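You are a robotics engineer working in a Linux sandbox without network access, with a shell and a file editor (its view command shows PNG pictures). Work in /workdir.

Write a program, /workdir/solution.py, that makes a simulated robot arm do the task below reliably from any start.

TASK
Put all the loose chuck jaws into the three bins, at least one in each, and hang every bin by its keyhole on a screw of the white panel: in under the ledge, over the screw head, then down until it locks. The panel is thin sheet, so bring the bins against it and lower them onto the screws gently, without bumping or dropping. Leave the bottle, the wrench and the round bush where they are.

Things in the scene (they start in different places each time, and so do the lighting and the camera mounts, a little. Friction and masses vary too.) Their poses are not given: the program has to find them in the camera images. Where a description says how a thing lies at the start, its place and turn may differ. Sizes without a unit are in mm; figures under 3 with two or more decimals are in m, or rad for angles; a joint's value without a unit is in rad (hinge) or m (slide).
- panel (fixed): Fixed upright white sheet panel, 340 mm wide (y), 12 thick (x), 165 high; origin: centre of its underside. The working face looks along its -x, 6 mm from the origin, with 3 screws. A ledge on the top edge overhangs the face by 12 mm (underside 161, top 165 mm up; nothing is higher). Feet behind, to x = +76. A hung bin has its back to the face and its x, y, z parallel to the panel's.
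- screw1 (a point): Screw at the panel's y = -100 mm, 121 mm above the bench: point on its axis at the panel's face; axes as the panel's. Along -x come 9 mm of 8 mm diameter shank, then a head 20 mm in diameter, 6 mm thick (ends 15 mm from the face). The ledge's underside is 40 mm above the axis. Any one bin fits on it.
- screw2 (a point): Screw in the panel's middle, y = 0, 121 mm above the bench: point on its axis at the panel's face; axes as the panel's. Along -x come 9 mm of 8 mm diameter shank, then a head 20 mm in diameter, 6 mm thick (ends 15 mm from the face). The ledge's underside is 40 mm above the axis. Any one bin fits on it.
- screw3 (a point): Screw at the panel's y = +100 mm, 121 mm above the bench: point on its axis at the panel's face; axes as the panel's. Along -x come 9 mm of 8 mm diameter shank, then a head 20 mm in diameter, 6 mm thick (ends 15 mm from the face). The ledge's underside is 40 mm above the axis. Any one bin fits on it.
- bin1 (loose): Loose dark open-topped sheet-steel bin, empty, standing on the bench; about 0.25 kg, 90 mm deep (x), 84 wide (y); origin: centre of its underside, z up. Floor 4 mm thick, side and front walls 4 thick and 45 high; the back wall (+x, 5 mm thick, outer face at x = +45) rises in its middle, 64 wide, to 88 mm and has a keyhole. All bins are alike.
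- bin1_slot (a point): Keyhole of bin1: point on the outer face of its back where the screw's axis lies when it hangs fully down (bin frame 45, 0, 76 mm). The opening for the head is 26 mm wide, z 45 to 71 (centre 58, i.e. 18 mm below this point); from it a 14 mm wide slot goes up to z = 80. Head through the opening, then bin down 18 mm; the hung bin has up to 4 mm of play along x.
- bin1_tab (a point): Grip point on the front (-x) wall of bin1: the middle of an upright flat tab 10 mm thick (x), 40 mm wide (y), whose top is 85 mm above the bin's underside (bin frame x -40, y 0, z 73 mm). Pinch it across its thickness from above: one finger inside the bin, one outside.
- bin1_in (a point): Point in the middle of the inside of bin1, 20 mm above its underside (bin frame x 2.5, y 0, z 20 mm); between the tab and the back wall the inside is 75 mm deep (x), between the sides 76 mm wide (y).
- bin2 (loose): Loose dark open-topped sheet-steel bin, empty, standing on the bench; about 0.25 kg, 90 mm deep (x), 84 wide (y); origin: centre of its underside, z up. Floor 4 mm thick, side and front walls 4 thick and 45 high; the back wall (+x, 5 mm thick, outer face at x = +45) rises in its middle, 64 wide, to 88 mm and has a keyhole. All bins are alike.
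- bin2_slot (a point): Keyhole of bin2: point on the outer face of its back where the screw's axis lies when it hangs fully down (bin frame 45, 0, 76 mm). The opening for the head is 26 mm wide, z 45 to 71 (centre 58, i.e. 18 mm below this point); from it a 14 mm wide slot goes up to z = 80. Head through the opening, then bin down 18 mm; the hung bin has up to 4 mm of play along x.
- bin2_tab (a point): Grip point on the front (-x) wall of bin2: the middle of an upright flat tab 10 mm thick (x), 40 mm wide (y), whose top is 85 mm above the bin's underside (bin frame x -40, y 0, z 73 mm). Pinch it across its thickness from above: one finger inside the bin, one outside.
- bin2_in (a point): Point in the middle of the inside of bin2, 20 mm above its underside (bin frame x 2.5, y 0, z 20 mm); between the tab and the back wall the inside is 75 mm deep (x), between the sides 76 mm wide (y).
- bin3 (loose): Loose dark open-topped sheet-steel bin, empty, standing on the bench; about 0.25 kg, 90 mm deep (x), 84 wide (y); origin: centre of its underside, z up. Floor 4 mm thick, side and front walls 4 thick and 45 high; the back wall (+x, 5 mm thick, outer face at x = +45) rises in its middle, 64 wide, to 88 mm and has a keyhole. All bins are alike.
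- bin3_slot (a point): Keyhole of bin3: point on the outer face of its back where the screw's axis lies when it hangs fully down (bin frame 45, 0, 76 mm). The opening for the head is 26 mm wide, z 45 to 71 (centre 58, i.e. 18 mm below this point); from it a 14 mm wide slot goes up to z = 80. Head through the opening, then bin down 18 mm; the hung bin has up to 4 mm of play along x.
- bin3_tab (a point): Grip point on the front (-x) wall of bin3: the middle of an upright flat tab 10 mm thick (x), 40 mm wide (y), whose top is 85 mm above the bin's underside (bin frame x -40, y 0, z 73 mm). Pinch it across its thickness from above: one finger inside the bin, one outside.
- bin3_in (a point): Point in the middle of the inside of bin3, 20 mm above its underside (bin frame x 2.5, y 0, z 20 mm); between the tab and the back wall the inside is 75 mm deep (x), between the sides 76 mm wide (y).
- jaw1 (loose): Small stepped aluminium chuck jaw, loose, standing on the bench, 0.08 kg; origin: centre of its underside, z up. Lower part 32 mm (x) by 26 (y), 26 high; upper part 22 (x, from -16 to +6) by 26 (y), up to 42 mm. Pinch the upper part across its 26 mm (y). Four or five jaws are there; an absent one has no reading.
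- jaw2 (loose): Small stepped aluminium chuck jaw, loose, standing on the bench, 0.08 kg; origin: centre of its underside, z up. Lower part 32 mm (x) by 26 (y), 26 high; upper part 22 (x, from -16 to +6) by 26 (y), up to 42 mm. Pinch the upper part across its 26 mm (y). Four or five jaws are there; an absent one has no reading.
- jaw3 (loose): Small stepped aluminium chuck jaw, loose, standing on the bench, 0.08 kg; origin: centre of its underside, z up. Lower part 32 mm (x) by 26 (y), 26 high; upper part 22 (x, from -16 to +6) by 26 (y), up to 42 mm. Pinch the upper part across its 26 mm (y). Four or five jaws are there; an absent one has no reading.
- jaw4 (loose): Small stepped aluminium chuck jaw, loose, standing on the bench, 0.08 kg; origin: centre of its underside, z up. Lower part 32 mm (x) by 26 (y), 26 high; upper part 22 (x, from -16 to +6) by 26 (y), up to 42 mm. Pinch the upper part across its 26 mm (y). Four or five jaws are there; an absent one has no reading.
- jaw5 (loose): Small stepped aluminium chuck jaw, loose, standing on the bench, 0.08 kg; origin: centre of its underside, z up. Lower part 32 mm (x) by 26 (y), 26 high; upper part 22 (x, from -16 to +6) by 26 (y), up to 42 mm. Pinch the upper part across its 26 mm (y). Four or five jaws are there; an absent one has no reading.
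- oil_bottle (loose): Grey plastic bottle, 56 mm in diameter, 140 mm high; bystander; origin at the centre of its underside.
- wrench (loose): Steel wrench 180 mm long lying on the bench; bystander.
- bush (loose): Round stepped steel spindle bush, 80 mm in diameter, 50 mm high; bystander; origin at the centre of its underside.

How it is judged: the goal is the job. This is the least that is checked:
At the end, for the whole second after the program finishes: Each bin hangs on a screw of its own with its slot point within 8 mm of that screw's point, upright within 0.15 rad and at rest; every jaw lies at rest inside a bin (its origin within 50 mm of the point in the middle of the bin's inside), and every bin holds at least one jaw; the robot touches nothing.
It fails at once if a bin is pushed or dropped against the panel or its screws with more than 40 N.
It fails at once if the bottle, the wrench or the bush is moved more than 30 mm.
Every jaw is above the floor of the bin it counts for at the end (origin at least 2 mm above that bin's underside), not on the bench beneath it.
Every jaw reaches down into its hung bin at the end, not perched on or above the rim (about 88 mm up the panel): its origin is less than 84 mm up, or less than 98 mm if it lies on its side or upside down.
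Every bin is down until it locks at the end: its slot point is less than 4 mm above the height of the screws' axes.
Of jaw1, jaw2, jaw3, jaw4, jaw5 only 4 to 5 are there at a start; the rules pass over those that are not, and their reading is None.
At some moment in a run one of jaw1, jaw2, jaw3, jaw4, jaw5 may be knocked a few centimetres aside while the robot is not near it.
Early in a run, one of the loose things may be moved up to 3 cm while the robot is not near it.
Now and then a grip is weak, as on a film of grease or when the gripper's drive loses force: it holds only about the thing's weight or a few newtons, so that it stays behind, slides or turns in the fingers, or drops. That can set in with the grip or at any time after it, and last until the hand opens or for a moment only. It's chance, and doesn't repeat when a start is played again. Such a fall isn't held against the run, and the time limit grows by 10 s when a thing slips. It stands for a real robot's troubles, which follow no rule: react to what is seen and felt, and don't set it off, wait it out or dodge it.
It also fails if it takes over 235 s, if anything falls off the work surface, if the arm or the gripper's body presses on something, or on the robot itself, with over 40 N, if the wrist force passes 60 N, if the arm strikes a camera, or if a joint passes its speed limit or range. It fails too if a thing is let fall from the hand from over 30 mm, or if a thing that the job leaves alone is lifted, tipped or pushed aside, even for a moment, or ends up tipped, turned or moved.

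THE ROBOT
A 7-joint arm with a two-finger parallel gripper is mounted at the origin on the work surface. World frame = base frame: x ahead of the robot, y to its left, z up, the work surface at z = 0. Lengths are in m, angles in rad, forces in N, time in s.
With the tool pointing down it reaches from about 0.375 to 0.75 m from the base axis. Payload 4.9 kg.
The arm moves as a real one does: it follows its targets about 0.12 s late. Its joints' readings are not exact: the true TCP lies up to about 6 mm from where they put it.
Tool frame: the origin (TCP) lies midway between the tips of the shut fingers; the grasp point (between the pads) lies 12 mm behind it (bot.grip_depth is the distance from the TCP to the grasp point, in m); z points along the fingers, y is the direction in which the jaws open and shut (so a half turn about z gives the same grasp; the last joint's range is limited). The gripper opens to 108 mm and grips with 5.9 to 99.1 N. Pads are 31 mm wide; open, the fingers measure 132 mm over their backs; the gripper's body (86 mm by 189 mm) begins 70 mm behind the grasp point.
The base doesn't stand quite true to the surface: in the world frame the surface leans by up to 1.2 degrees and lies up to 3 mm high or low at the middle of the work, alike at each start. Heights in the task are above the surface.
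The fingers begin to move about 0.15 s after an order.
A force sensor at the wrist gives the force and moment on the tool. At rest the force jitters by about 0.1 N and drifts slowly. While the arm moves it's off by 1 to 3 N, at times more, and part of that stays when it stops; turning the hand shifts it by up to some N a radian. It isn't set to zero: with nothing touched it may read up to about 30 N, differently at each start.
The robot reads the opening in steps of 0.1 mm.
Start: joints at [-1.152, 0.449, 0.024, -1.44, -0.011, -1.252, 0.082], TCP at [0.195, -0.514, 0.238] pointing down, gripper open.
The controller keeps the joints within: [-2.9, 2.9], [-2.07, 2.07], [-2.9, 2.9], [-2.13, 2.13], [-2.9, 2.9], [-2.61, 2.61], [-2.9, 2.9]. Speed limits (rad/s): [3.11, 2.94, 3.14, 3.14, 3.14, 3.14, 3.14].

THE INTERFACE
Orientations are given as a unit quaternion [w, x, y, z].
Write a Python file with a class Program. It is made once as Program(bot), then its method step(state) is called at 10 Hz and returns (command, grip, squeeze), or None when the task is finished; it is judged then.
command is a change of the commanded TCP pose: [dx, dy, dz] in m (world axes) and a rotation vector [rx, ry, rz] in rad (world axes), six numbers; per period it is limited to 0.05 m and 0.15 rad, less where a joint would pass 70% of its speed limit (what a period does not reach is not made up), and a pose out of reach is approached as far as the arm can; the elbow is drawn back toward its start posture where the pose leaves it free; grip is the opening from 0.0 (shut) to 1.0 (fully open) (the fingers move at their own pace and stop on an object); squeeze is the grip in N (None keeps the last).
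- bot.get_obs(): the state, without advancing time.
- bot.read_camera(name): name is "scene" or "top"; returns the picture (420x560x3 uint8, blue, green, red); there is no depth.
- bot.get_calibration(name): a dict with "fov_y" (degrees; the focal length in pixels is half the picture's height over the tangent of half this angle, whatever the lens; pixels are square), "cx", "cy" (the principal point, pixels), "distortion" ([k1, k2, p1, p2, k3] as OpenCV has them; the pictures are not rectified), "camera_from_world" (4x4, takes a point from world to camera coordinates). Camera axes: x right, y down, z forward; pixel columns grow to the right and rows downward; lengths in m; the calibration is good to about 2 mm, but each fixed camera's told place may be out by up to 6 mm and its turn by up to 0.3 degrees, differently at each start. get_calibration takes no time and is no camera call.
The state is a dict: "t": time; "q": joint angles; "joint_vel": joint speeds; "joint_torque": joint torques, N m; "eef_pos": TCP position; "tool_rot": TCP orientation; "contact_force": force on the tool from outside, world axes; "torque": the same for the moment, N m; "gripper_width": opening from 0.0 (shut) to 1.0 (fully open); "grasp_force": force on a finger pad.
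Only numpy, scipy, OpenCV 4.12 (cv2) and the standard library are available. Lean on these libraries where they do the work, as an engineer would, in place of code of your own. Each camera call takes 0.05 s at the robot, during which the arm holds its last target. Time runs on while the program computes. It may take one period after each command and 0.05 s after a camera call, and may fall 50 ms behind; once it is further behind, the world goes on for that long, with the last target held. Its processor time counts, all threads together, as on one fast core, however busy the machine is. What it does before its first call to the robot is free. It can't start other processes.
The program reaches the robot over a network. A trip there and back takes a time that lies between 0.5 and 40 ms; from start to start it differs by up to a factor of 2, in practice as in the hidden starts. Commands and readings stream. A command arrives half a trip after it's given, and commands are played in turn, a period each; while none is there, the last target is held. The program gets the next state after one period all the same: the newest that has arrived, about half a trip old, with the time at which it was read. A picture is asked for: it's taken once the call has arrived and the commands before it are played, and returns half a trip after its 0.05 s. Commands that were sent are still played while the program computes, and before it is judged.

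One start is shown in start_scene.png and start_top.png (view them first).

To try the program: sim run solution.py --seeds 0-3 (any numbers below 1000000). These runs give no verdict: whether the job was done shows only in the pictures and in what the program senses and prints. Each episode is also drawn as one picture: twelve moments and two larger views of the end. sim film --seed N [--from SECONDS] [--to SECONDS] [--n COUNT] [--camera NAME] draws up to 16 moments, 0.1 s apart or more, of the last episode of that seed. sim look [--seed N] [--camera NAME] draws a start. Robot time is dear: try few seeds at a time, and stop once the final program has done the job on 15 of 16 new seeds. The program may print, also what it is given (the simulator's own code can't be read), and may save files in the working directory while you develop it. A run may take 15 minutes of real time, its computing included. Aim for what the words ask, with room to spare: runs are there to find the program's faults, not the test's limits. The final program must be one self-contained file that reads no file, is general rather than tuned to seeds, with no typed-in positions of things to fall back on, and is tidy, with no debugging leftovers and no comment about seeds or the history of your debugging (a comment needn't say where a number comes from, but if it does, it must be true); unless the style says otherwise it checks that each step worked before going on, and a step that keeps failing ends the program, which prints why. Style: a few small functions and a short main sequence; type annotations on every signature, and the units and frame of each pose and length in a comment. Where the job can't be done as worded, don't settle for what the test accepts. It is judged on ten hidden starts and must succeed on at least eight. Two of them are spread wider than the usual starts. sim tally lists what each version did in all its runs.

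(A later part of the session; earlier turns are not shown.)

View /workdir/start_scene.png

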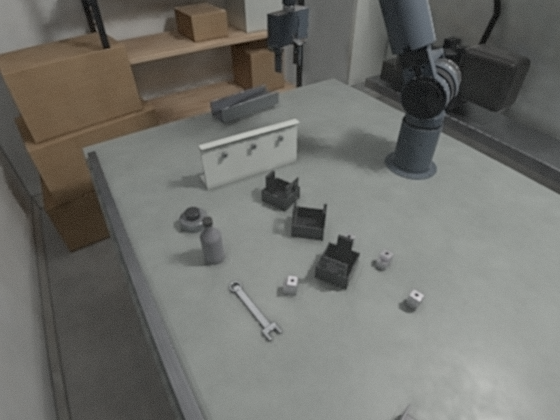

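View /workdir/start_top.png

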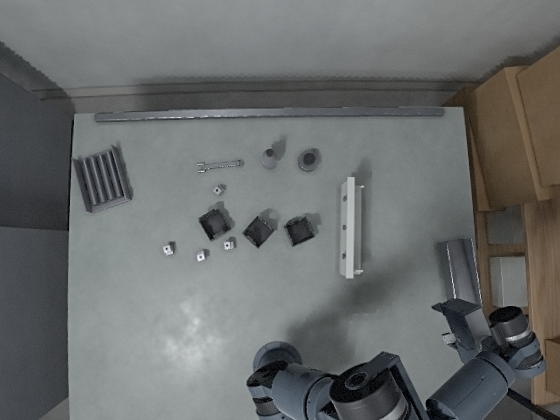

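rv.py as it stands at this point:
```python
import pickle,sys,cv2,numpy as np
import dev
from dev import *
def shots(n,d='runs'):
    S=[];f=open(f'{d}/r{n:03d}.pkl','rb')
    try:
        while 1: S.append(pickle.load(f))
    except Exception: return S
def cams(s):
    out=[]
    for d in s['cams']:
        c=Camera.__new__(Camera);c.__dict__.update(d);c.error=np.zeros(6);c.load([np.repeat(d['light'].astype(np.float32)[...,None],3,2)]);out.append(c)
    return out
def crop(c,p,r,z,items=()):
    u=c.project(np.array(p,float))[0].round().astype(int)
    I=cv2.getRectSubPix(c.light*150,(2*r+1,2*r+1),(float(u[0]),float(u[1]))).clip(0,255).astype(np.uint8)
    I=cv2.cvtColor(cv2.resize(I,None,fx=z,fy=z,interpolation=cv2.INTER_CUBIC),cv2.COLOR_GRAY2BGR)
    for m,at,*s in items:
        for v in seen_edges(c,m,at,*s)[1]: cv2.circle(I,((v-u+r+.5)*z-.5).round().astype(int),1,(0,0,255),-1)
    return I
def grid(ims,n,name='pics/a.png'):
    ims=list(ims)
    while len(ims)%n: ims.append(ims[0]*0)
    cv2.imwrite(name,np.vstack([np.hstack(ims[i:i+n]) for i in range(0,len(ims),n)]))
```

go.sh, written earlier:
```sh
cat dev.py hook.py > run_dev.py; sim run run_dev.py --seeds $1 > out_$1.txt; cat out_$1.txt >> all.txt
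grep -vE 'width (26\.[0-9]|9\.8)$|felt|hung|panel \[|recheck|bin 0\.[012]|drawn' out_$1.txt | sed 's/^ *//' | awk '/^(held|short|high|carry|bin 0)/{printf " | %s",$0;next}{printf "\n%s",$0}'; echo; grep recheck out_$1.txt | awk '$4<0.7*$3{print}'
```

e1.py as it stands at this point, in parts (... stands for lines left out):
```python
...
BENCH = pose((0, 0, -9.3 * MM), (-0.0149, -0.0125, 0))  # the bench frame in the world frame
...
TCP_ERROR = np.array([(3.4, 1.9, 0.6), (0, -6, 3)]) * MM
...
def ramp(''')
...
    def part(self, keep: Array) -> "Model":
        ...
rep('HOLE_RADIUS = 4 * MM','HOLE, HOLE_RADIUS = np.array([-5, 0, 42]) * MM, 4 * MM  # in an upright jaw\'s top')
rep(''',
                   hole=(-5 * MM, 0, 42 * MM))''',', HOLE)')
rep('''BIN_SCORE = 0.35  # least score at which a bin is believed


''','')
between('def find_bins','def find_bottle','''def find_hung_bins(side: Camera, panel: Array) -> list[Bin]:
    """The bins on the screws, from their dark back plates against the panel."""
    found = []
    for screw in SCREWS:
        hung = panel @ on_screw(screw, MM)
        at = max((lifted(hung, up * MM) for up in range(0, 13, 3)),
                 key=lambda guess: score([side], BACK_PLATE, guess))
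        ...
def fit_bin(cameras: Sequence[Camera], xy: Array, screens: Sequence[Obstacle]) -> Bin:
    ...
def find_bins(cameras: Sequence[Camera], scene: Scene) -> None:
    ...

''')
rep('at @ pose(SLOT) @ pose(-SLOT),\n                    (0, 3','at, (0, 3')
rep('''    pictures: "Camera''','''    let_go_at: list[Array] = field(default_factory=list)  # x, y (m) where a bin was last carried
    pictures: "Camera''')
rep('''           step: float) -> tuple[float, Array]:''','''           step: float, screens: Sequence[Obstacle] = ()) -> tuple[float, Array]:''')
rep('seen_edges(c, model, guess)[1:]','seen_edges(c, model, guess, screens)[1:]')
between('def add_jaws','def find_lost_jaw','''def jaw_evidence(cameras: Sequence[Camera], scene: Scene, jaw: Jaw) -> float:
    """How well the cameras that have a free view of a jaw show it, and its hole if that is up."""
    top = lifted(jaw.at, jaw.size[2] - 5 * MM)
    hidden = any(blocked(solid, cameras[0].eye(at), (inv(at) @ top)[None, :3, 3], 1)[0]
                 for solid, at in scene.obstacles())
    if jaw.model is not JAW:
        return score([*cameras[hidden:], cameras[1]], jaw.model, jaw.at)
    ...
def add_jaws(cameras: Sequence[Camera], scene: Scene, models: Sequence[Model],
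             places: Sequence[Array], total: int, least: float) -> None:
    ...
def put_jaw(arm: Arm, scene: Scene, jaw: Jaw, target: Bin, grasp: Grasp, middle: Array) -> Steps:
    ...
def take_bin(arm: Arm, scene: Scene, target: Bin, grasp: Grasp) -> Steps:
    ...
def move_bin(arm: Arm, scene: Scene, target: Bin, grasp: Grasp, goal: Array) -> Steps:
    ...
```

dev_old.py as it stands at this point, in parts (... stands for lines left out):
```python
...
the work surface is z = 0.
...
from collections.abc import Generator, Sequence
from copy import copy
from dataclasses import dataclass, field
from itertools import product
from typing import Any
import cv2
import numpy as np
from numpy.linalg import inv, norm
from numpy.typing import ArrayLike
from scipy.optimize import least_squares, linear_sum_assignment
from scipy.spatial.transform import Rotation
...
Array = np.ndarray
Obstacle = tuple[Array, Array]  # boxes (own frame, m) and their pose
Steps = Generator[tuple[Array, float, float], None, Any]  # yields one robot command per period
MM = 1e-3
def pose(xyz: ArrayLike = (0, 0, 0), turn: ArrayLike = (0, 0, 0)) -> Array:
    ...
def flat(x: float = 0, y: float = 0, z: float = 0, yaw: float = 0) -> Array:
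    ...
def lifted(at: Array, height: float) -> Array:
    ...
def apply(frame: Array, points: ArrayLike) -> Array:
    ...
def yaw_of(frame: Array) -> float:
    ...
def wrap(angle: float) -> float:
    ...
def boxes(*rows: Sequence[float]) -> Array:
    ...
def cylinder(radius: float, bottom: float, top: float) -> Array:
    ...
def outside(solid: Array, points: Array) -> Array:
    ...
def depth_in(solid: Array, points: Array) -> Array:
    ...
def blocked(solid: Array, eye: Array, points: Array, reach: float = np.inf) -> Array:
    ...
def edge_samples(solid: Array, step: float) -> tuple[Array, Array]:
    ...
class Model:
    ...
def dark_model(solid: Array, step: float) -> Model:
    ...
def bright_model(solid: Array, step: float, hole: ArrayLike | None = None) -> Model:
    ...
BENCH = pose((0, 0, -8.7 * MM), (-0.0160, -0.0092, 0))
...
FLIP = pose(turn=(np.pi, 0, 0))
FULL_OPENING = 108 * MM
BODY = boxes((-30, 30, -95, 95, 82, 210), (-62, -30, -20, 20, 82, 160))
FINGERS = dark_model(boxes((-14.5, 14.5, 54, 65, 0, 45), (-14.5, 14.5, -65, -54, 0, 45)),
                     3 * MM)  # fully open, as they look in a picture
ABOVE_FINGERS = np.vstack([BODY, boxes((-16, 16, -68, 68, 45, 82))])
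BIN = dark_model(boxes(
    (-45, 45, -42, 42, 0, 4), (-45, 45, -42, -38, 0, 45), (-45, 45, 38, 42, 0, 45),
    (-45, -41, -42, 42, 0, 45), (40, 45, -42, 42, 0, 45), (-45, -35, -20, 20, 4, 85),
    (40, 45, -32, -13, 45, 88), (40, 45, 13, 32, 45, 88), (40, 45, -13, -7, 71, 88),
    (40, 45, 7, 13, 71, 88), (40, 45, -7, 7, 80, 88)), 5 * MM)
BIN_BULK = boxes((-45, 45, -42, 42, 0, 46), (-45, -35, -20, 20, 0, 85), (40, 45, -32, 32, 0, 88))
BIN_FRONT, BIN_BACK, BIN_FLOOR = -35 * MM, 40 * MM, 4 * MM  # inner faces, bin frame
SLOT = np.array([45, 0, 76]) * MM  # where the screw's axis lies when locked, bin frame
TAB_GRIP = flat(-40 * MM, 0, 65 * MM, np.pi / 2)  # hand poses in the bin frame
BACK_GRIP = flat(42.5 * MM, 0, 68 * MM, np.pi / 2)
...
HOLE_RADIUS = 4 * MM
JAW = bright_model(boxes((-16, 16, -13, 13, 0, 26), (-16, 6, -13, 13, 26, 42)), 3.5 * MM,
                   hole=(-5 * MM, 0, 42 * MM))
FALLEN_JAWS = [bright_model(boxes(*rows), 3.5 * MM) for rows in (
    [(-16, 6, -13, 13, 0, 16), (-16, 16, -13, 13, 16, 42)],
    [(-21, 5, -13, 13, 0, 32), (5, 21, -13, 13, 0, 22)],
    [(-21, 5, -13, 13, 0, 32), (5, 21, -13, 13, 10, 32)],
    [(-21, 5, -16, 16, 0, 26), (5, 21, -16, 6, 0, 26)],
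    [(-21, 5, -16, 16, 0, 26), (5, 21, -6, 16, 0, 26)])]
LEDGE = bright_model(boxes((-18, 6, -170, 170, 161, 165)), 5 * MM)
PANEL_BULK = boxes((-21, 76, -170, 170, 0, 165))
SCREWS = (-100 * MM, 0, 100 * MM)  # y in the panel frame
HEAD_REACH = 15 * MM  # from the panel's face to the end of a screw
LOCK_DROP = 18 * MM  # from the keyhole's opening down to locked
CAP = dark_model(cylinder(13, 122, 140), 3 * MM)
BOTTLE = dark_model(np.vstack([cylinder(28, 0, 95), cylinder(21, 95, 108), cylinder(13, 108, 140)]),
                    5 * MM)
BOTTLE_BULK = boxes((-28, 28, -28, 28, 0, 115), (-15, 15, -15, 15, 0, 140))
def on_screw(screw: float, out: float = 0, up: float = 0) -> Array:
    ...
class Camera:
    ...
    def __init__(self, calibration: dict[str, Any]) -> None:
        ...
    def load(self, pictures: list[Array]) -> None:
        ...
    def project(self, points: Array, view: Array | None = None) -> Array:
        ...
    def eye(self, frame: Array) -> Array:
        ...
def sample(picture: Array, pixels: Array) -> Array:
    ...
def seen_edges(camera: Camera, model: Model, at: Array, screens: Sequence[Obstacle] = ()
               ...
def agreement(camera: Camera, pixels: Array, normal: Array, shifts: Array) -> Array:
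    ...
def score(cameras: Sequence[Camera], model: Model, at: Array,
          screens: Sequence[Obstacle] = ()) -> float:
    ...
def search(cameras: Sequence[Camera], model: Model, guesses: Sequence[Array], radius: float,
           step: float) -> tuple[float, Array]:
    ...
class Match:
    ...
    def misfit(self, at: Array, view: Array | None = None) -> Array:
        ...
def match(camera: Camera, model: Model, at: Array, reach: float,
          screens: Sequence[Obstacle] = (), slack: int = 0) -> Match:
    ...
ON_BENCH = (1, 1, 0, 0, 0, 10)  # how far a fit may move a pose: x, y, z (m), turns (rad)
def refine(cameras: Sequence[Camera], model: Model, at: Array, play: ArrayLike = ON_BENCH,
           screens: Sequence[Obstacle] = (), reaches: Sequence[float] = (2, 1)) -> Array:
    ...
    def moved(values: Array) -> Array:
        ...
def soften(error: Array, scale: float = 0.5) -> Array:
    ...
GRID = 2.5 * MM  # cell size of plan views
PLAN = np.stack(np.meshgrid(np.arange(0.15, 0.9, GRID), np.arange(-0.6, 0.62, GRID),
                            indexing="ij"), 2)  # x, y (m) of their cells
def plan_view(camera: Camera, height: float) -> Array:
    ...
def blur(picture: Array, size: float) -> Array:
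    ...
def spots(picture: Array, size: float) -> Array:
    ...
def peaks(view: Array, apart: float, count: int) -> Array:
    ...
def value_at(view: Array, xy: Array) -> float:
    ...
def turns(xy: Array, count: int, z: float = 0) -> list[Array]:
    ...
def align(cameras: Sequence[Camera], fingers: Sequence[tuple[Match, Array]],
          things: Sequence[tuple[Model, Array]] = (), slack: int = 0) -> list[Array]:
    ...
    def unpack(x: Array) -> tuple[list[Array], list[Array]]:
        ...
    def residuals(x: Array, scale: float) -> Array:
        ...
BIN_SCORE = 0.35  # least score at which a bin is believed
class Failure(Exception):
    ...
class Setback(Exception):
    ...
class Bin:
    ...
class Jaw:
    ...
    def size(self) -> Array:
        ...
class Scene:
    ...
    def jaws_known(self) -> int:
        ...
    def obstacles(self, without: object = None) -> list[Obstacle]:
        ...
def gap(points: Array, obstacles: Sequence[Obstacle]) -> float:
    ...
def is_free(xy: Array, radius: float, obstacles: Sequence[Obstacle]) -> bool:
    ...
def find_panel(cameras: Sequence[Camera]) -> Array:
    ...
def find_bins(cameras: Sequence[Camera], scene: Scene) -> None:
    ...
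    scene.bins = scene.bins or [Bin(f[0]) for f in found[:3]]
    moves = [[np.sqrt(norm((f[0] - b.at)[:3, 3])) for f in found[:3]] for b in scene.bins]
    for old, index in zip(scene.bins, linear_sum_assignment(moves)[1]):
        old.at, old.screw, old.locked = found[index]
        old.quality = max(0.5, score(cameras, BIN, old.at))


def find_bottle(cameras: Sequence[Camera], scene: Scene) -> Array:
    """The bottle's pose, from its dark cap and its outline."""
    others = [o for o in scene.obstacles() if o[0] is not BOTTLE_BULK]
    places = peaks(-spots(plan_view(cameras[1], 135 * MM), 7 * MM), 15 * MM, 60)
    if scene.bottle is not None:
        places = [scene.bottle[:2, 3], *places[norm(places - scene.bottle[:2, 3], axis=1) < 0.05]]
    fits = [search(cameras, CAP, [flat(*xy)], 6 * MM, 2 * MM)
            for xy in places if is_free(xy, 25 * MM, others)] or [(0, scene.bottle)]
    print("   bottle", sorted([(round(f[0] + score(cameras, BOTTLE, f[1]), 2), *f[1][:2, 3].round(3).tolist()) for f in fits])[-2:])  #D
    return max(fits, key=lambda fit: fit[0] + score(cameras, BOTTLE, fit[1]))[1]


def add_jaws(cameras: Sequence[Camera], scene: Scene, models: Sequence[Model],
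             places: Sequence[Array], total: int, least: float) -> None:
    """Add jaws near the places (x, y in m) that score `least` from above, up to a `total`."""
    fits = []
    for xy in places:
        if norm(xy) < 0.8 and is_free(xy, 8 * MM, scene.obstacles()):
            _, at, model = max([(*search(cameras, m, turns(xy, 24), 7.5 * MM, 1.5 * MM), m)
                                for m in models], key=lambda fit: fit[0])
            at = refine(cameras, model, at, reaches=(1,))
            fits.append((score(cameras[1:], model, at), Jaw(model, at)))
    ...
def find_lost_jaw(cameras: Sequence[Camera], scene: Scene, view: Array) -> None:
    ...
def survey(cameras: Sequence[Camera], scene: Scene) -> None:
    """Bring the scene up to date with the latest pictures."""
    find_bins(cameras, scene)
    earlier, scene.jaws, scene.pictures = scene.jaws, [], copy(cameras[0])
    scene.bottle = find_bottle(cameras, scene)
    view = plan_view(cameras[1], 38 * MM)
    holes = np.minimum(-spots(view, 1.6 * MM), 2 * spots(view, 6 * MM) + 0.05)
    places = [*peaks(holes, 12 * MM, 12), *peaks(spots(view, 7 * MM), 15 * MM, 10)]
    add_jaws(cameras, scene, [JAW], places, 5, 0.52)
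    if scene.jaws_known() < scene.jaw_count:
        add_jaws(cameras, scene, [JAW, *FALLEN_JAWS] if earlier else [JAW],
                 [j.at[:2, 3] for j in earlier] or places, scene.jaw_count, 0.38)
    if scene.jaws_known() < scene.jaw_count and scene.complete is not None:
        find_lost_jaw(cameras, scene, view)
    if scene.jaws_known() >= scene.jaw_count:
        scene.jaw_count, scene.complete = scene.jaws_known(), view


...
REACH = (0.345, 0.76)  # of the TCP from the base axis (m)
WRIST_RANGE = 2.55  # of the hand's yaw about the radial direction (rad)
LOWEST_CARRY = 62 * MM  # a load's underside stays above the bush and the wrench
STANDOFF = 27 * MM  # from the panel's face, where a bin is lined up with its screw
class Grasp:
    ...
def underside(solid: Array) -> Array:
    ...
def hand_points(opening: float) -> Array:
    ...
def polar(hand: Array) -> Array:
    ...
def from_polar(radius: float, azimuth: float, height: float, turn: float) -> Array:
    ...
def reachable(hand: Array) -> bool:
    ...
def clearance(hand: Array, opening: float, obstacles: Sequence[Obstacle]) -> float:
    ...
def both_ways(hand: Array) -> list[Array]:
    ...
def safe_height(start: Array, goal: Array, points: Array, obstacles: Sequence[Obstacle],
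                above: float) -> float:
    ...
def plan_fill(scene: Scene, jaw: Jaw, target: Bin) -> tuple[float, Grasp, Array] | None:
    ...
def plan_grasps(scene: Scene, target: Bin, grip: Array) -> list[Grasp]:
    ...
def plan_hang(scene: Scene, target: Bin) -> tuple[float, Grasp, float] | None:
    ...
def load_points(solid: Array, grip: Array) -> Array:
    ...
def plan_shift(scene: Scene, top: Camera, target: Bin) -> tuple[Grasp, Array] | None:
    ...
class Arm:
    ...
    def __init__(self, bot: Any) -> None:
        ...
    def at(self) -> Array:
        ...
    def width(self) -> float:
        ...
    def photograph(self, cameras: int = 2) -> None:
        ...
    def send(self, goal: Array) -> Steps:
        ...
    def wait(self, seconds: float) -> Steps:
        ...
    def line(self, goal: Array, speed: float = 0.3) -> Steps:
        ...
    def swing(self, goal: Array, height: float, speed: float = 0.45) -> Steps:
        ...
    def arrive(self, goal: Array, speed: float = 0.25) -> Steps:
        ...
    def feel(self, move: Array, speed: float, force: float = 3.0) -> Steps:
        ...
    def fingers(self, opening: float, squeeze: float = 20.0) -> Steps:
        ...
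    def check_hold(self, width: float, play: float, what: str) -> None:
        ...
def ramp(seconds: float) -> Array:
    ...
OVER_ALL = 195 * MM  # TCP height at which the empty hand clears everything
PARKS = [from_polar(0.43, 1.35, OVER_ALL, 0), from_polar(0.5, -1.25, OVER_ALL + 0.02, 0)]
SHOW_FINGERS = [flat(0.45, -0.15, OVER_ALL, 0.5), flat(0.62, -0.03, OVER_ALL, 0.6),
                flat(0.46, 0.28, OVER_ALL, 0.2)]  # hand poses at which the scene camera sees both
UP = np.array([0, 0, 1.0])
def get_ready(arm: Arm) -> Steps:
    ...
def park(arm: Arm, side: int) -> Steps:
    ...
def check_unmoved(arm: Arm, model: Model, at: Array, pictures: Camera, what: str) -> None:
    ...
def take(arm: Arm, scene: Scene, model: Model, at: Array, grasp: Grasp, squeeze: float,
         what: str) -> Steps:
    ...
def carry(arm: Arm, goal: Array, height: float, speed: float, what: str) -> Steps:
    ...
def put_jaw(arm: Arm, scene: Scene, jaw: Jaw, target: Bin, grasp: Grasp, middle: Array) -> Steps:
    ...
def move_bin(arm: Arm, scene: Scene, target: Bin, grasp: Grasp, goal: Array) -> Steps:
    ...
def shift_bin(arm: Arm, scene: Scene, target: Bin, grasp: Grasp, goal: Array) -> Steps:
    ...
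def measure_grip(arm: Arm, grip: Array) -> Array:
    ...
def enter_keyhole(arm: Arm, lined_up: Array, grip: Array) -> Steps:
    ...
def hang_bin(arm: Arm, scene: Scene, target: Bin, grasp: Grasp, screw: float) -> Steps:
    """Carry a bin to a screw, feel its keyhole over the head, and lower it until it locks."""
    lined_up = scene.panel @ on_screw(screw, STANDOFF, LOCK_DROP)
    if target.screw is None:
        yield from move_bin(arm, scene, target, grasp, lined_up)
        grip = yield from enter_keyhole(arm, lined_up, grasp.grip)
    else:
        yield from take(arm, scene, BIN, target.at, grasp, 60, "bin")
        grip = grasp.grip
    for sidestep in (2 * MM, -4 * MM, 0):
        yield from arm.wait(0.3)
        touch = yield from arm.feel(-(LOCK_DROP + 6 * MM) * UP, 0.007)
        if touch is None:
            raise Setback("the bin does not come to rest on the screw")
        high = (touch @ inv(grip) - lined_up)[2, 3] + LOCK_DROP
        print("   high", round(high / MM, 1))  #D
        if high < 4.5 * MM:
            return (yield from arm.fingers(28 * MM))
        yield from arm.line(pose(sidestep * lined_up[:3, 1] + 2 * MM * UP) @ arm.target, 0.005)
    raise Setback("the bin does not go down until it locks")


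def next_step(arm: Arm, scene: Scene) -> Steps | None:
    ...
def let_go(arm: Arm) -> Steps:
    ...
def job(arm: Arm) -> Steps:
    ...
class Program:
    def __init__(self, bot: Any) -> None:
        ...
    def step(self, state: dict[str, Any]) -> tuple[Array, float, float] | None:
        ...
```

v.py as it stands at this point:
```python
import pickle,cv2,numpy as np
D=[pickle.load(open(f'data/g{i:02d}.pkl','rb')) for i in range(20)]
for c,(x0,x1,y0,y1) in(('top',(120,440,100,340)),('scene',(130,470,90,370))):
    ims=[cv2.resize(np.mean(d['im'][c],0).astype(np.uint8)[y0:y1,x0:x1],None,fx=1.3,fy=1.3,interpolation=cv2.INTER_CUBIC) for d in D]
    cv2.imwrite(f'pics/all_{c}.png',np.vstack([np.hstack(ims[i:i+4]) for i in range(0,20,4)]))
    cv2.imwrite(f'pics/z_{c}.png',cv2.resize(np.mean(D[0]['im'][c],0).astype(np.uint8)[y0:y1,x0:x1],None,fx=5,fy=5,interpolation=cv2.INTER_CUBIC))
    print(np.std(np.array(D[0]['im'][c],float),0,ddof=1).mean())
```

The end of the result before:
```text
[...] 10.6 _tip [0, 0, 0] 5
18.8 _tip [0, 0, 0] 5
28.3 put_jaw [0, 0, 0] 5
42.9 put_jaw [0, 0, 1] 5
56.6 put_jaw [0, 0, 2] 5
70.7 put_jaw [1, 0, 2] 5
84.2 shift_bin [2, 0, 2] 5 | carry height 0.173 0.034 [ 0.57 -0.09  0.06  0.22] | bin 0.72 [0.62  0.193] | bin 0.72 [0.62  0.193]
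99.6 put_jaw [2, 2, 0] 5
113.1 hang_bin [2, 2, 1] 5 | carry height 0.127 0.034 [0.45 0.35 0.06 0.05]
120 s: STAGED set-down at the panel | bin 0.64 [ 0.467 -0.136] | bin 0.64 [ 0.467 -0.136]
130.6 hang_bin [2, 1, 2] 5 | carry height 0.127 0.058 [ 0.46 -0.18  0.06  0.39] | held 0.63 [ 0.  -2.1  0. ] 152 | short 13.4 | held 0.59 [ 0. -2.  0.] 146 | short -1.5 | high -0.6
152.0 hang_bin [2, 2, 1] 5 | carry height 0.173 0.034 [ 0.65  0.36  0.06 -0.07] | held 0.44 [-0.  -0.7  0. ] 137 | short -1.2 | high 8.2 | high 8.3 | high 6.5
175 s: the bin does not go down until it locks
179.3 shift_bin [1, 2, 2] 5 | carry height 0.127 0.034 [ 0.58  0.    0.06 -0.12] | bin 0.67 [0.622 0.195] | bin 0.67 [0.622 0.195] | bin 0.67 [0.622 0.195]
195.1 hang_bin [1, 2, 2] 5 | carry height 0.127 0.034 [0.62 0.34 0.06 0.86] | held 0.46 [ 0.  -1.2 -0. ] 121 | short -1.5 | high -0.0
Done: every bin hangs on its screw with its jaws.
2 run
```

```bash
cd /workdir; python3 - <<'E'
from rv import *
ims=[]
S=[s for s in shots(8) if s['n']==2]
for s in S[:3]: ims+=[crop(c,[.48,.31,.03],40,5) for c in cams(s)]
S=[s for s in shots(9) if s['n']==2]
ims+=[crop(c,[.73,0,.07],40,5) for c in cams(S[1])]
grid(ims,4)
E
```

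View /workdir/pics/a.png

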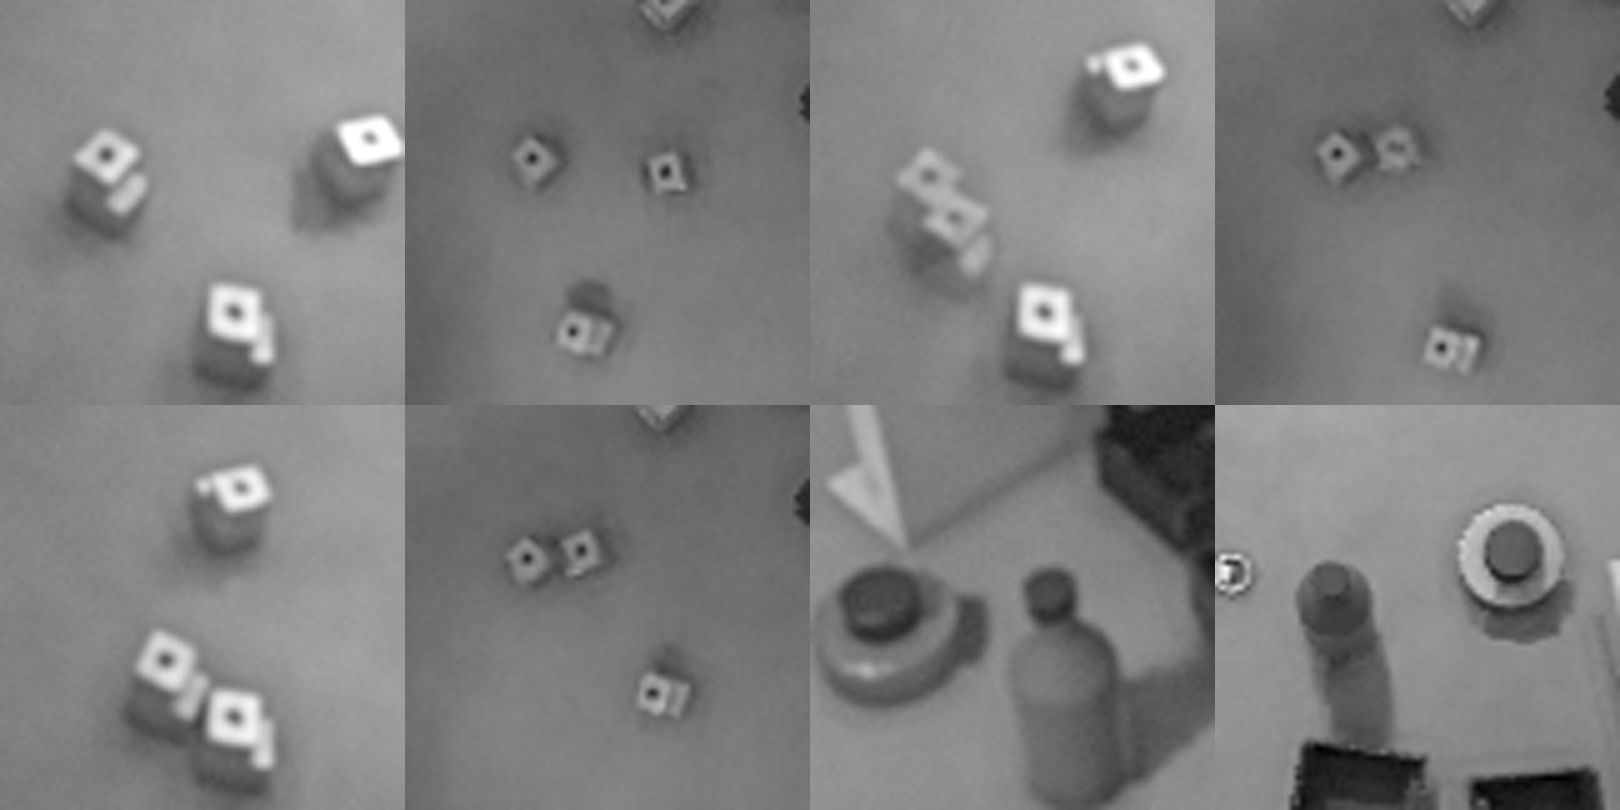

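```bash
cd /workdir; export OMP_NUM_THREADS=1 OPENBLAS_NUM_THREADS=1; cat > e3.py <<'E'
exec(open('ed.py').read())
between('def find_bottle','def jaw_evidence','''def find_bottle(cameras: Sequence[Camera], scene: Scene) -> Array:
    """The bottle's pose, from its outline and its dark cap."""
    if scene.bottle is None:
        places = peaks(-spots(plan_view(cameras[1], 125 * MM), 9 * MM), 20 * MM, 50)
        places = [xy for xy in places if is_free(xy, 20 * MM, scene.obstacles())]
    else:
        places = scene.bottle[:2, 3] + 25 * MM * np.array(list(product((-1, 0, 1), repeat=2)))
    fits = [search(cameras, model, [flat(*xy)], 15 * MM, 2.5 * MM)[1]
            for xy, model in product(places, (BOTTLE, CAP))]
    others = [o for o in scene.obstacles() if o[0] is not BOTTLE_BULK]
    rank = lambda at: (score(cameras, BOTTLE, at) + score(cameras, CAP, at))  #D
    if scene.bottle is None: print("   bottle", sorted([(round(rank(f), 2), *f[:2, 3].round(3).tolist()) for f in fits if is_free(f[:2, 3], 25 * MM, others)])[::-1][:4])  #D
    return max(fits, key=lambda at: is_free(at[:2, 3], 25 * MM, others)
               + score(cameras, BOTTLE, at) + score(cameras, CAP, at))


''')
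rep('(2 * MM, -4 * MM, 0)','(3 * MM, -6 * MM, 0)')
save()
E
python3 e3.py; cat > t13.py <<'E'
from rv import *
import io,contextlib,time
from multiprocessing import Pool
def f(i):
  with contextlib.redirect_stdout(io.StringIO()) as o:
    if i<20:
        d=pickle.load(open(f'data/g{i:02d}.pkl','rb'))
        C=[Camera(d['cal'][c]) for c in('scene','top')]
        for c,n in zip(C,('scene','top')): c.load(d['im'][n][:2])
        sc=Scene(*align(C,[],[(LEDGE,find_panel(C))],slack=8));find_bins(C,sc)
        sc.panel=align(C,[],[(LEDGE,sc.panel)]+[(BIN,b.at) for b in sc.bins],slack=2)[0]
    else:
        C=cams([s for s in shots(i-16) if s['n']==2][1]);sc=Scene(find_panel(C));find_bins(C,sc)
    t=time.process_time();sc.bottle=find_bottle(C,sc);t1=time.process_time();b=find_bottle(C,sc)
  print(i,round(t1-t,2),round(time.process_time()-t1,2),o.getvalue().split('bottle')[-1].strip(),b[:2,3].round(3))
Pool(4).map(f,range(26))
E
python3 t13.py | sort -n
```

```text
0 0.67 0.14 [(0.79, 0.798, 0.025), (0.78, 0.798, 0.027), (0.34, 0.345, 0.32), (0.31, 0.223, -0.555)] [0.798 0.025]
1 0.62 0.13 [(0.56, 0.785, 0.027), (0.41, 0.728, 0.097), (0.33, 0.565, 0.355), (0.3, 0.82, 0.005)] [0.785 0.027]
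2 0.64 0.13 [(0.7, 0.778, 0.017), (0.64, 0.778, 0.022), (0.35, 0.588, 0.265), (0.34, 0.568, 0.252)] [0.778 0.017]
3 0.62 0.13 [(0.67, 0.755, -0.008), (0.59, 0.75, -0.013), (0.41, 0.605, 0.235), (0.34, 0.558, 0.357)] [ 0.755 -0.008]
4 0.59 0.13 [(0.78, 0.745, 0.02), (0.7, 0.745, 0.025), (0.32, 0.558, 0.37), (0.31, 0.773, 0.6)] [0.745 0.02 ]
5 0.58 0.12 [(0.72, 0.758, 0.045), (0.71, 0.755, 0.042), (0.36, 0.575, 0.347), (0.31, 0.7, 0.575)] [0.758 0.045]
6 0.75 0.12 [(0.96, 0.725, 0.06), (0.91, 0.728, 0.06), (0.45, 0.743, -0.075), (0.37, 0.743, -0.08)] [0.725 0.06 ]
7 0.66 0.12 [(0.83, 0.753, 0.057), (0.63, 0.763, 0.077), (0.44, 0.675, 0.26), (0.37, 0.45, -0.575)] [0.753 0.057]
8 0.55 0.13 [(0.73, 0.76, 0.055), (0.7, 0.758, 0.052), (0.33, 0.233, -0.588), (0.32, 0.233, -0.6)] [0.76  0.055]
9 0.64 0.13 [(0.56, 0.79, 0.027), (0.49, 0.79, 0.032), (0.46, 0.523, 0.13), (0.38, 0.748, -0.098)] [0.79  0.027]
10 0.66 0.14 [(0.41, 0.768, 0.06), (0.36, 0.335, 0.297), (0.3, 0.23, -0.59), (0.29, 0.318, -0.59)] [0.768 0.062]
11 0.7 0.15 [(0.95, 0.783, 0.067), (0.94, 0.785, 0.067), (0.42, 0.495, 0.355), (0.41, 0.498, 0.355)] [0.783 0.067]
12 0.59 0.13 [(0.59, 0.773, 0.117), (0.46, 0.775, 0.132), (0.34, 0.588, 0.345), (0.34, 0.365, 0.3)] [0.773 0.117]
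13 0.75 0.14 [(0.86, 0.765, 0.045), (0.85, 0.765, 0.042), (0.4, 0.613, 0.2), (0.33, 0.58, 0.275)] [0.765 0.045]
14 0.7 0.13 [(0.89, 0.763, 0.042), (0.87, 0.763, 0.045), (0.34, 0.543, 0.23), (0.31, 0.458, 0.165)] [0.763 0.045]
15 0.67 0.13 [(0.71, 0.74, 0.067), (0.68, 0.74, 0.065), (0.43, 0.59, 0.282), (0.31, 0.568, 0.375)] [0.74  0.067]
16 0.66 0.13 [(0.78, 0.77, -0.0), (0.76, 0.77, 0.002), (0.47, 0.503, 0.072), (0.4, 0.513, 0.085)] [ 0.77 -0.  ]
17 0.65 0.12 [(0.84, 0.758, 0.037), (0.82, 0.758, 0.035), (0.42, 0.24, -0.375), (0.41, 0.605, 0.355)] [0.758 0.037]
18 0.55 0.12 [(0.67, 0.8, 0.07), (0.54, 0.798, 0.072), (0.37, 0.24, -0.578), (0.3, 0.505, 0.072)] [0.8  0.07]
19 0.58 0.12 [(0.6, 0.763, 0.085), (0.6, 0.76, 0.087), (0.49, 0.598, 0.317), (0.4, 0.603, 0.322)] [0.763 0.085]
20 0.65 0.13 [(0.69, 0.753, -0.01), (0.57, 0.75, -0.015), (0.39, 0.768, -0.135), (0.36, 0.77, -0.13)] [ 0.753 -0.01 ]
21 0.56 0.12 [(0.79, 0.76, 0.042), (0.78, 0.758, 0.042), (0.36, 0.805, 0.052), (0.3, 0.705, 0.575)] [0.76  0.042]
22 0.52 0.12 [(0.75, 0.758, 0.055), (0.73, 0.758, 0.052), (0.27, 0.615, 0.225), (0.24, 0.805, 0.055)] [0.758 0.055]
23 0.59 0.12 [(0.69, 0.778, 0.017), (0.67, 0.775, 0.017), (0.34, 0.585, 0.342), (0.32, 0.588, 0.257)] [0.778 0.017]
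24 0.5 0.12 [(0.74, 0.758, 0.055), (0.73, 0.758, 0.052), (0.27, 0.618, 0.227), (0.24, 0.798, 0.047)] [0.758 0.055]
25 0.64 0.13 [(0.95, 0.728, 0.06), (0.94, 0.73, 0.06), (0.44, 0.745, -0.075), (0.38, 0.745, -0.08)] [0.728 0.06 ]
```

```bash
cd /workdir; python3 - <<'E'
exec(open('ed.py').read())
rep("    scene.bottle = find_bottle(cameras, scene)\n    view","    view")
rep("    if scene.jaws_known() >= scene.jaw_count:\n        scene.jaw_count,","    scene.bottle = find_bottle(cameras, scene)\n    if scene.jaws_known() >= scene.jaw_count:\n        scene.jaw_count,")
save()
E
cat > stage.py <<'E'

_n={'tip':0,'in':0}
_ns=next_step
def _tip(arm,scene,jaw,k):
    g=min(jaw_grasps(scene,jaw),key=lambda c:c[0]+abs(polar(c[1].hand)[3]))[1]
    yield from take(arm,scene,jaw.model,jaw.at,g,15,'jaw')
    sp=max((from_polar(r,a,0,.3) for r in(.48,.54,.6) for a in(.6,.7,.8,.9,1.0)),key=lambda p:min(gap(p[None,:3,3],scene.obstacles(jaw)),.2))
    yield from arm.swing(lifted(sp,.16),.16); yield from arm.wait(.3)
    if arm.width<.02: raise Setback('slip in staging')
    T=sp@pose((0,0,0),((0,-.9,0),(.72,0,0))[k][:]) if k else sp@pose((0,0,0),(0,.9,0))
    yield from arm.arrive(lifted(T,.06)); yield from arm.arrive(lifted(T,.034))
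    yield from arm.feel(-.025*UP,.009); yield from arm.fingers(.09)
    yield from arm.line(lifted(T,.12)); yield from arm.arrive(lifted(sp,.16))
def next_step(arm,scene):
    if _n['tip']<2:
        _n['tip']+=1; return _tip(arm,scene,[j for j in scene.jaws if j.model is JAW][0],_n['tip']-1)
    return _ns(arm,scene)
_li=lower_into
def lower_into(arm,*a):
    yield from _li(arm,*a)
    _n['in']+=1
    if _n['in']==2:
        yield from arm.fingers(.034); yield from arm.line(lifted(arm.target,.1)); yield from arm.fingers(0); raise Setback('STAGED unbooked jaw in a bin')
E
cat stage.py >> hook.py; sh go.sh 8-9; cp hook0.py hook.py
```

```text

seed 8: ran (181.81 s, 22.89 s of it while the program computed)
peaks (forces smoothed over 0.04 s; joint_speed as a share of its limit): {'wrist_N': 47.84, 'joint_speed': 0.36}
printed:
file runs/r011.pkl | bin 0.63 [0.648 0.138] | bin 0.62 [0.647 0.138] | bin 0.58 [0.498 0.037] | bin 0.58 [0.498 0.037] | bin 0.53 [ 0.444 -0.103]
jaw 0.35 0 [0.755 0.152]
jaw 0.33 0 [0.76 0.16]
bottle [(0.93, 0.753, 0.06), (0.92, 0.753, 0.062), (0.36, 0.783, 0.102), (0.35, 0.45, -0.573)]
cams [array([-0.4,  0.4,  0.1,  0.4, -0.6,  1. ]), array([ 0.5,  0.1, -0.3, -0.1,  0.2,  0. ])] [(77, 0.21), (74, 0.25), (70, 0.16)]
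jaw 0.35 0 [0.755 0.152]
jaw 0.35 0 [0.761 0.16 ]
11.2 _tip [0, 0, 0] 5
jaw 0.35 0 [0.754 0.152]
jaw 0.34 0 [0.76 0.16]
jaw 0.26 0 [0.73  0.135]
new [(array([0.263, 0.407]), 0.19), (array([0.52, 0.19]), 0.178), (array([0.64 , 0.342]), 0.138), (array([0.505, 0.237]), 0.072), (array([0.618, 0.302]), 0.06), (array([0.485, 0.152]), 0.042)]
jaw 0.67 3 [0.261 0.404]
29.0 _tip [0, 0, 0] 5
jaw 0.35 0 [0.754 0.152]
jaw 0.34 0 [0.76 0.16]
new [(array([0.343, 0.49 ]), 0.227), (array([0.688, 0.277]), 0.136), (array([0.655, 0.237]), 0.088), (array([0.373, 0.527]), 0.021), (array([0.333, 0.447]), 0.016)]
jaw 0.67 3 [0.26  0.404]
jaw 0.46 5 [0.335 0.497]
46.5 put_jaw [0, 0, 0] 5
jaw 0.35 0 [0.754 0.152]
jaw 0.35 0 [0.76 0.16]
new [(array([0.633, 0.142]), 0.368), (array([0.523, 0.26 ]), 0.145), (array([0.265, 0.38 ]), 0.051), (array([0.185, 0.157]), 0.048), (array([0.228, 0.612]), 0.022), (array([0.23 , 0.322]), 0.017)]
jaw 0.66 3 [0.26  0.404]
jaw 0.59 4 [0.336 0.502]
61.4 put_jaw [1, 0, 0] 5
73 s: STAGED unbooked jaw in a bin
jaw 0.36 0 [0.761 0.16 ]
jaw 0.34 0 [0.754 0.152]
new [(array([0.665, 0.13 ]), 0.409), (array([0.375, 0.447]), 0.16), (array([0.62 , 0.177]), 0.128), (array([0.6  , 0.127]), 0.121), (array([0.365, 0.402]), 0.078), (array([0.728, 0.195]), 0.028)]
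jaw 0.66 3 [0.26  0.404]
jaw 0.59 4 [0.337 0.502]
78.6 put_jaw [2, 0, 0] 5
jaw 0.39 0 [0.755 0.152]
jaw 0.26 0 [0.768 0.175]
new [(array([ 0.445, -0.113]), 0.337), (array([0.43, 0.33]), 0.145), (array([ 0.413, -0.055]), 0.026), (array([0.668, 0.132]), 0.018), (array([0.25 , 0.412]), 0.016), (array([0.178, 0.127]), 0.015)]
jaw 0.66 3 [0.261 0.404]
jaw 0.59 4 [0.337 0.502]
jaw 0.43 3 [0.337 0.499]
jaw 0.42 1 [0.329 0.498]
jaw 0.41 2 [0.336 0.501]
jaw 0.41 5 [0.336 0.497]
93.8 shift_bin [2, 0, 1] 5
width 4.7
98 s: the bin stands the other way round
jaw 0.37 0 [0.761 0.16 ]
jaw 0.34 0 [0.754 0.152]
jaw 0.25 0 [0.343 0.492]
new [(array([0.625, 0.182]), 0.081), (array([0.678, 0.127]), 0.072), (array([0.61 , 0.155]), 0.072), (array([0.648, 0.152]), 0.061), (array([0.605, 0.132]), 0.056), (array([0.73 , 0.125]), 0.043)]
jaw 0.66 3 [0.26  0.404]
jaw 0.35 0 [0.754 0.152]
jaw 0.28 1 [0.721 0.117]
jaw 0.27 4 [0.737 0.126]
103.2 shift_bin [2, 0, 1] 5 | carry height 0.127 0.034 [ 0.7   0.17  0.06 -2.13] | bin 0.64 [0.593 0.28 ] | bin 0.64 [0.594 0.281]
jaw 0.38 0 [0.755 0.152]
new [(array([0.585, 0.287]), 0.331), (array([0.67 , 0.097]), 0.314), (array([0.638, 0.172]), 0.296), (array([0.693, 0.147]), 0.278), (array([0.62, 0.12]), 0.262), (array([0.543, 0.252]), 0.084)]
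jaw 0.67 3 [0.26  0.404]
120.4 shift_bin [0, 1, 2] 5 | carry height 0.127 0.034 [ 0.66  0.5   0.06 -0.06] | bin 0.67 [0.461 0.218] | bin 0.67 [0.461 0.218]
jaw 0.38 0 [0.755 0.152]
new [(array([0.455, 0.227]), 0.312), (array([0.555, 0.287]), 0.311), (array([0.578, 0.24 ]), 0.288), (array([0.628, 0.267]), 0.277), (array([0.605, 0.312]), 0.238), (array([0.41, 0.2 ]), 0.119)]
jaw 0.67 3 [0.26  0.404]
jaw 0.35 0 [0.754 0.152]
jaw 0.26 3 [0.408 0.198]
135.0 shift_bin [0, 1, 2] 5 | carry height 0.127 0.034 [ 0.54  0.1   0.06 -1.23] | bin 0.68 [ 0.614 -0.073] | bin 0.66 [ 0.615 -0.073]
jaw 0.37 0 [0.761 0.16 ]
new [(array([0.458, 0.05 ]), 0.229), (array([0.54 , 0.022]), 0.222), (array([0.513, 0.077]), 0.152), (array([ 0.608, -0.133]), 0.128), (array([ 0.665, -0.113]), 0.114), (array([ 0.563, -0.05 ]), 0.104)]
jaw 0.66 3 [0.261 0.404]
jaw 0.37 0 [0.755 0.152]
151.2 shift_bin [1, 2, 0] 5 | carry height 0.127 0.034 [ 0.62 -0.05  0.06 -0.06] | bin 0.67 [0.573 0.094] | bin 0.67 [0.573 0.094] | bin 0.37 [0.58  0.105]
jaw 0.35 0 [0.755 0.152]
new [(array([ 0.64 , -0.113]), 0.257), (array([ 0.58 , -0.103]), 0.227), (array([ 0.585, -0.038]), 0.223), (array([0.575, 0.037]), 0.112), (array([ 0.648, -0.07 ]), 0.111), (array([0.52 , 0.092]), 0.109)]
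jaw 0.67 3 [0.261 0.404]
jaw 0.34 0 [0.754 0.152]
jaw 0.26 3 [0.567 0.032]
167.2 shift_bin [1, 2, 0] 5 | carry height 0.127 0.034 [ 0.58  0.23  0.06 -0.08]
Stopped: six tries in a row have brought no progress
seed 9: ran (200.36 s, 18.53 s of it while the program computed)
peaks (forces smoothed over 0.04 s; joint_speed as a share of its limit): {'wrist_N': 50.47, 'joint_speed': 0.7}
printed:
file runs/r010.pkl | bin 0.7 [ 0.525 -0.113] | bin 0.62 [0.496 0.059] | bin 0.61 [ 0.635 -0.02 ]
bottle [(0.57, 0.793, 0.027), (0.49, 0.793, 0.032), (0.41, 0.748, -0.098), (0.31, 0.748, -0.09)]
cams [array([ 1.1,  0.1,  0.6, -0.2,  0.4, -0.6]), array([-0.2, -0.7,  0. ,  0.7, -0.2,  0.2])] [(72, 0.19), (55, 0.33), (69, 0.17)]
11.3 _tip [0, 0, 0] 5
off [0.0046 0.0002 0.0041] [ 0.96  1.44  1.2  -0.34 -1.25 -2.38 -0.09]
off [ 0.0159 -0.005   0.0177] [ 0.91  1.53  1.63 -0.34 -1.71 -2.52 -0.1 ]
off [ 0.016  -0.0053  0.0193] [ 0.91  1.53  1.63 -0.34 -1.71 -2.52 -0.1 ]
21 s: the hand did not reach its goal
new [(array([0.578, 0.375]), 0.242), (array([0.358, 0.48 ]), 0.098), (array([0.298, 0.5  ]), 0.073), (array([0.32 , 0.447]), 0.073), (array([0.295, 0.472]), 0.073), (array([0.188, 0.262]), 0.036)]
jaw 0.31 3 [0.287 0.496]
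30.3 _tip [0, 0, 0] 5
off [ 0.0948 -0.0462  0.1001] [ 0.29  1.45  1.89 -0.33 -1.39 -2.52  0.69]
new [(array([0.298, 0.372]), 0.331), (array([0.635, 0.297]), 0.252), (array([0.15 , 0.275]), 0.061), (array([0.225, 0.36 ]), 0.048), (array([0.15 , 0.437]), 0.045), (array([0.443, 0.33 ]), 0.037)]
jaw 0.59 4 [0.296 0.381]
jaw 0.3 1 [0.284 0.49 ]
49.1 put_jaw [0, 0, 0] 5
jaw 0.26 0 [0.765 0.174]
new [(array([0.46 , 0.302]), 0.318), (array([ 0.623, -0.01 ]), 0.267), (array([0.195, 0.242]), 0.052), (array([ 0.685, -0.008]), 0.051), (array([0.185, 0.27 ]), 0.048), (array([0.47, 0.35]), 0.048)]
jaw 0.6 4 [0.296 0.382]
jaw 0.29 3 [0.286 0.495]
jaw 0.28 1 [0.284 0.49 ]
jaw 0.26 4 [0.287 0.5  ]
jaw 0.26 2 [0.289 0.497]
64.6 put_jaw [0, 0, 2] 5
76 s: STAGED unbooked jaw in a bin
jaw 0.28 0 [0.765 0.174]
new [(array([0.49 , 0.045]), 0.295), (array([0.533, 0.122]), 0.191), (array([0.165, 0.262]), 0.038), (array([0.213, 0.142]), 0.034), (array([0.53 , 0.175]), 0.031), (array([0.165, 0.3  ]), 0.024)]
jaw 0.6 4 [0.296 0.381]
81.0 put_jaw [0, 1, 2] 5
83 s: the jaw has moved
new [(array([0.288, 0.397]), 0.029), (array([0.815, 0.617]), 0.029), (array([0.293, 0.362]), 0.028), (array([0.478, 0.267]), 0.027), (array([0.19 , 0.137]), 0.025), (array([0.15 , 0.247]), 0.022)]
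jaw 0.59 4 [0.296 0.381]
87.2 put_jaw [0, 1, 2] 5
new [(array([ 0.535, -0.103]), 0.319), (array([0.48 , 0.232]), 0.272), (array([ 0.47 , -0.128]), 0.04), (array([0.468, 0.285]), 0.039), (array([0.223, 0.267]), 0.038), (array([0.2 , 0.27]), 0.038)]
jaw 0.59 4 [0.296 0.381]
102.1 put_jaw [1, 1, 2] 5
width 32.1
115 s: the jaw does not go down into the bin
new [(array([0.298, 0.395]), 0.142), (array([0.283, 0.352]), 0.11), (array([0.188, 0.237]), 0.056), (array([0.185, 0.28 ]), 0.041), (array([0.15 , 0.095]), 0.024), (array([0.15 , 0.147]), 0.021)]
jaw 0.56 4 [0.298 0.385]
123.4 put_jaw [1, 1, 2] 5
width 32.1
136 s: the jaw does not go down into the bin
new [(array([0.313, 0.382]), 0.126), (array([0.3  , 0.345]), 0.083)]
jaw 0.55 4 [0.299 0.388]
143.4 put_jaw [1, 1, 2] 5
width 32.1
147 s: the jaw is not in the fingers (opening 8.1 mm)
new [(array([0.308, 0.397]), 0.063), (array([0.285, 0.362]), 0.051), (array([0.15 , 0.267]), 0.034), (array([0.815, 0.617]), 0.028), (array([0.313, 0.35 ]), 0.027), (array([ 0.523, -0.105]), 0.024)]
jaw 0.59 4 [0.301 0.389]
151.7 put_jaw [1, 1, 2] 5
width 32.1
156 s: the jaw is not in the fingers (opening 7.9 mm)
new [(array([0.295, 0.352]), 0.075), (array([0.303, 0.405]), 0.049)]
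jaw 0.55 4 [0.302 0.39 ]
159.8 put_jaw [1, 1, 2] 5
width 32.1
172 s: the jaw does not go down into the bin
new [(array([0.313, 0.35 ]), 0.108), (array([0.315, 0.387]), 0.108), (array([0.285, 0.362]), 0.08)]
jaw 0.6 4 [0.305 0.393]
179.9 put_jaw [1, 1, 2] 5
width 32.1
193 s: the jaw does not go down into the bin
Stopped: six tries in a row have brought no progress
2 run
       recheck jaw 0.27 0.07
       recheck jaw 0.41 0.19
```

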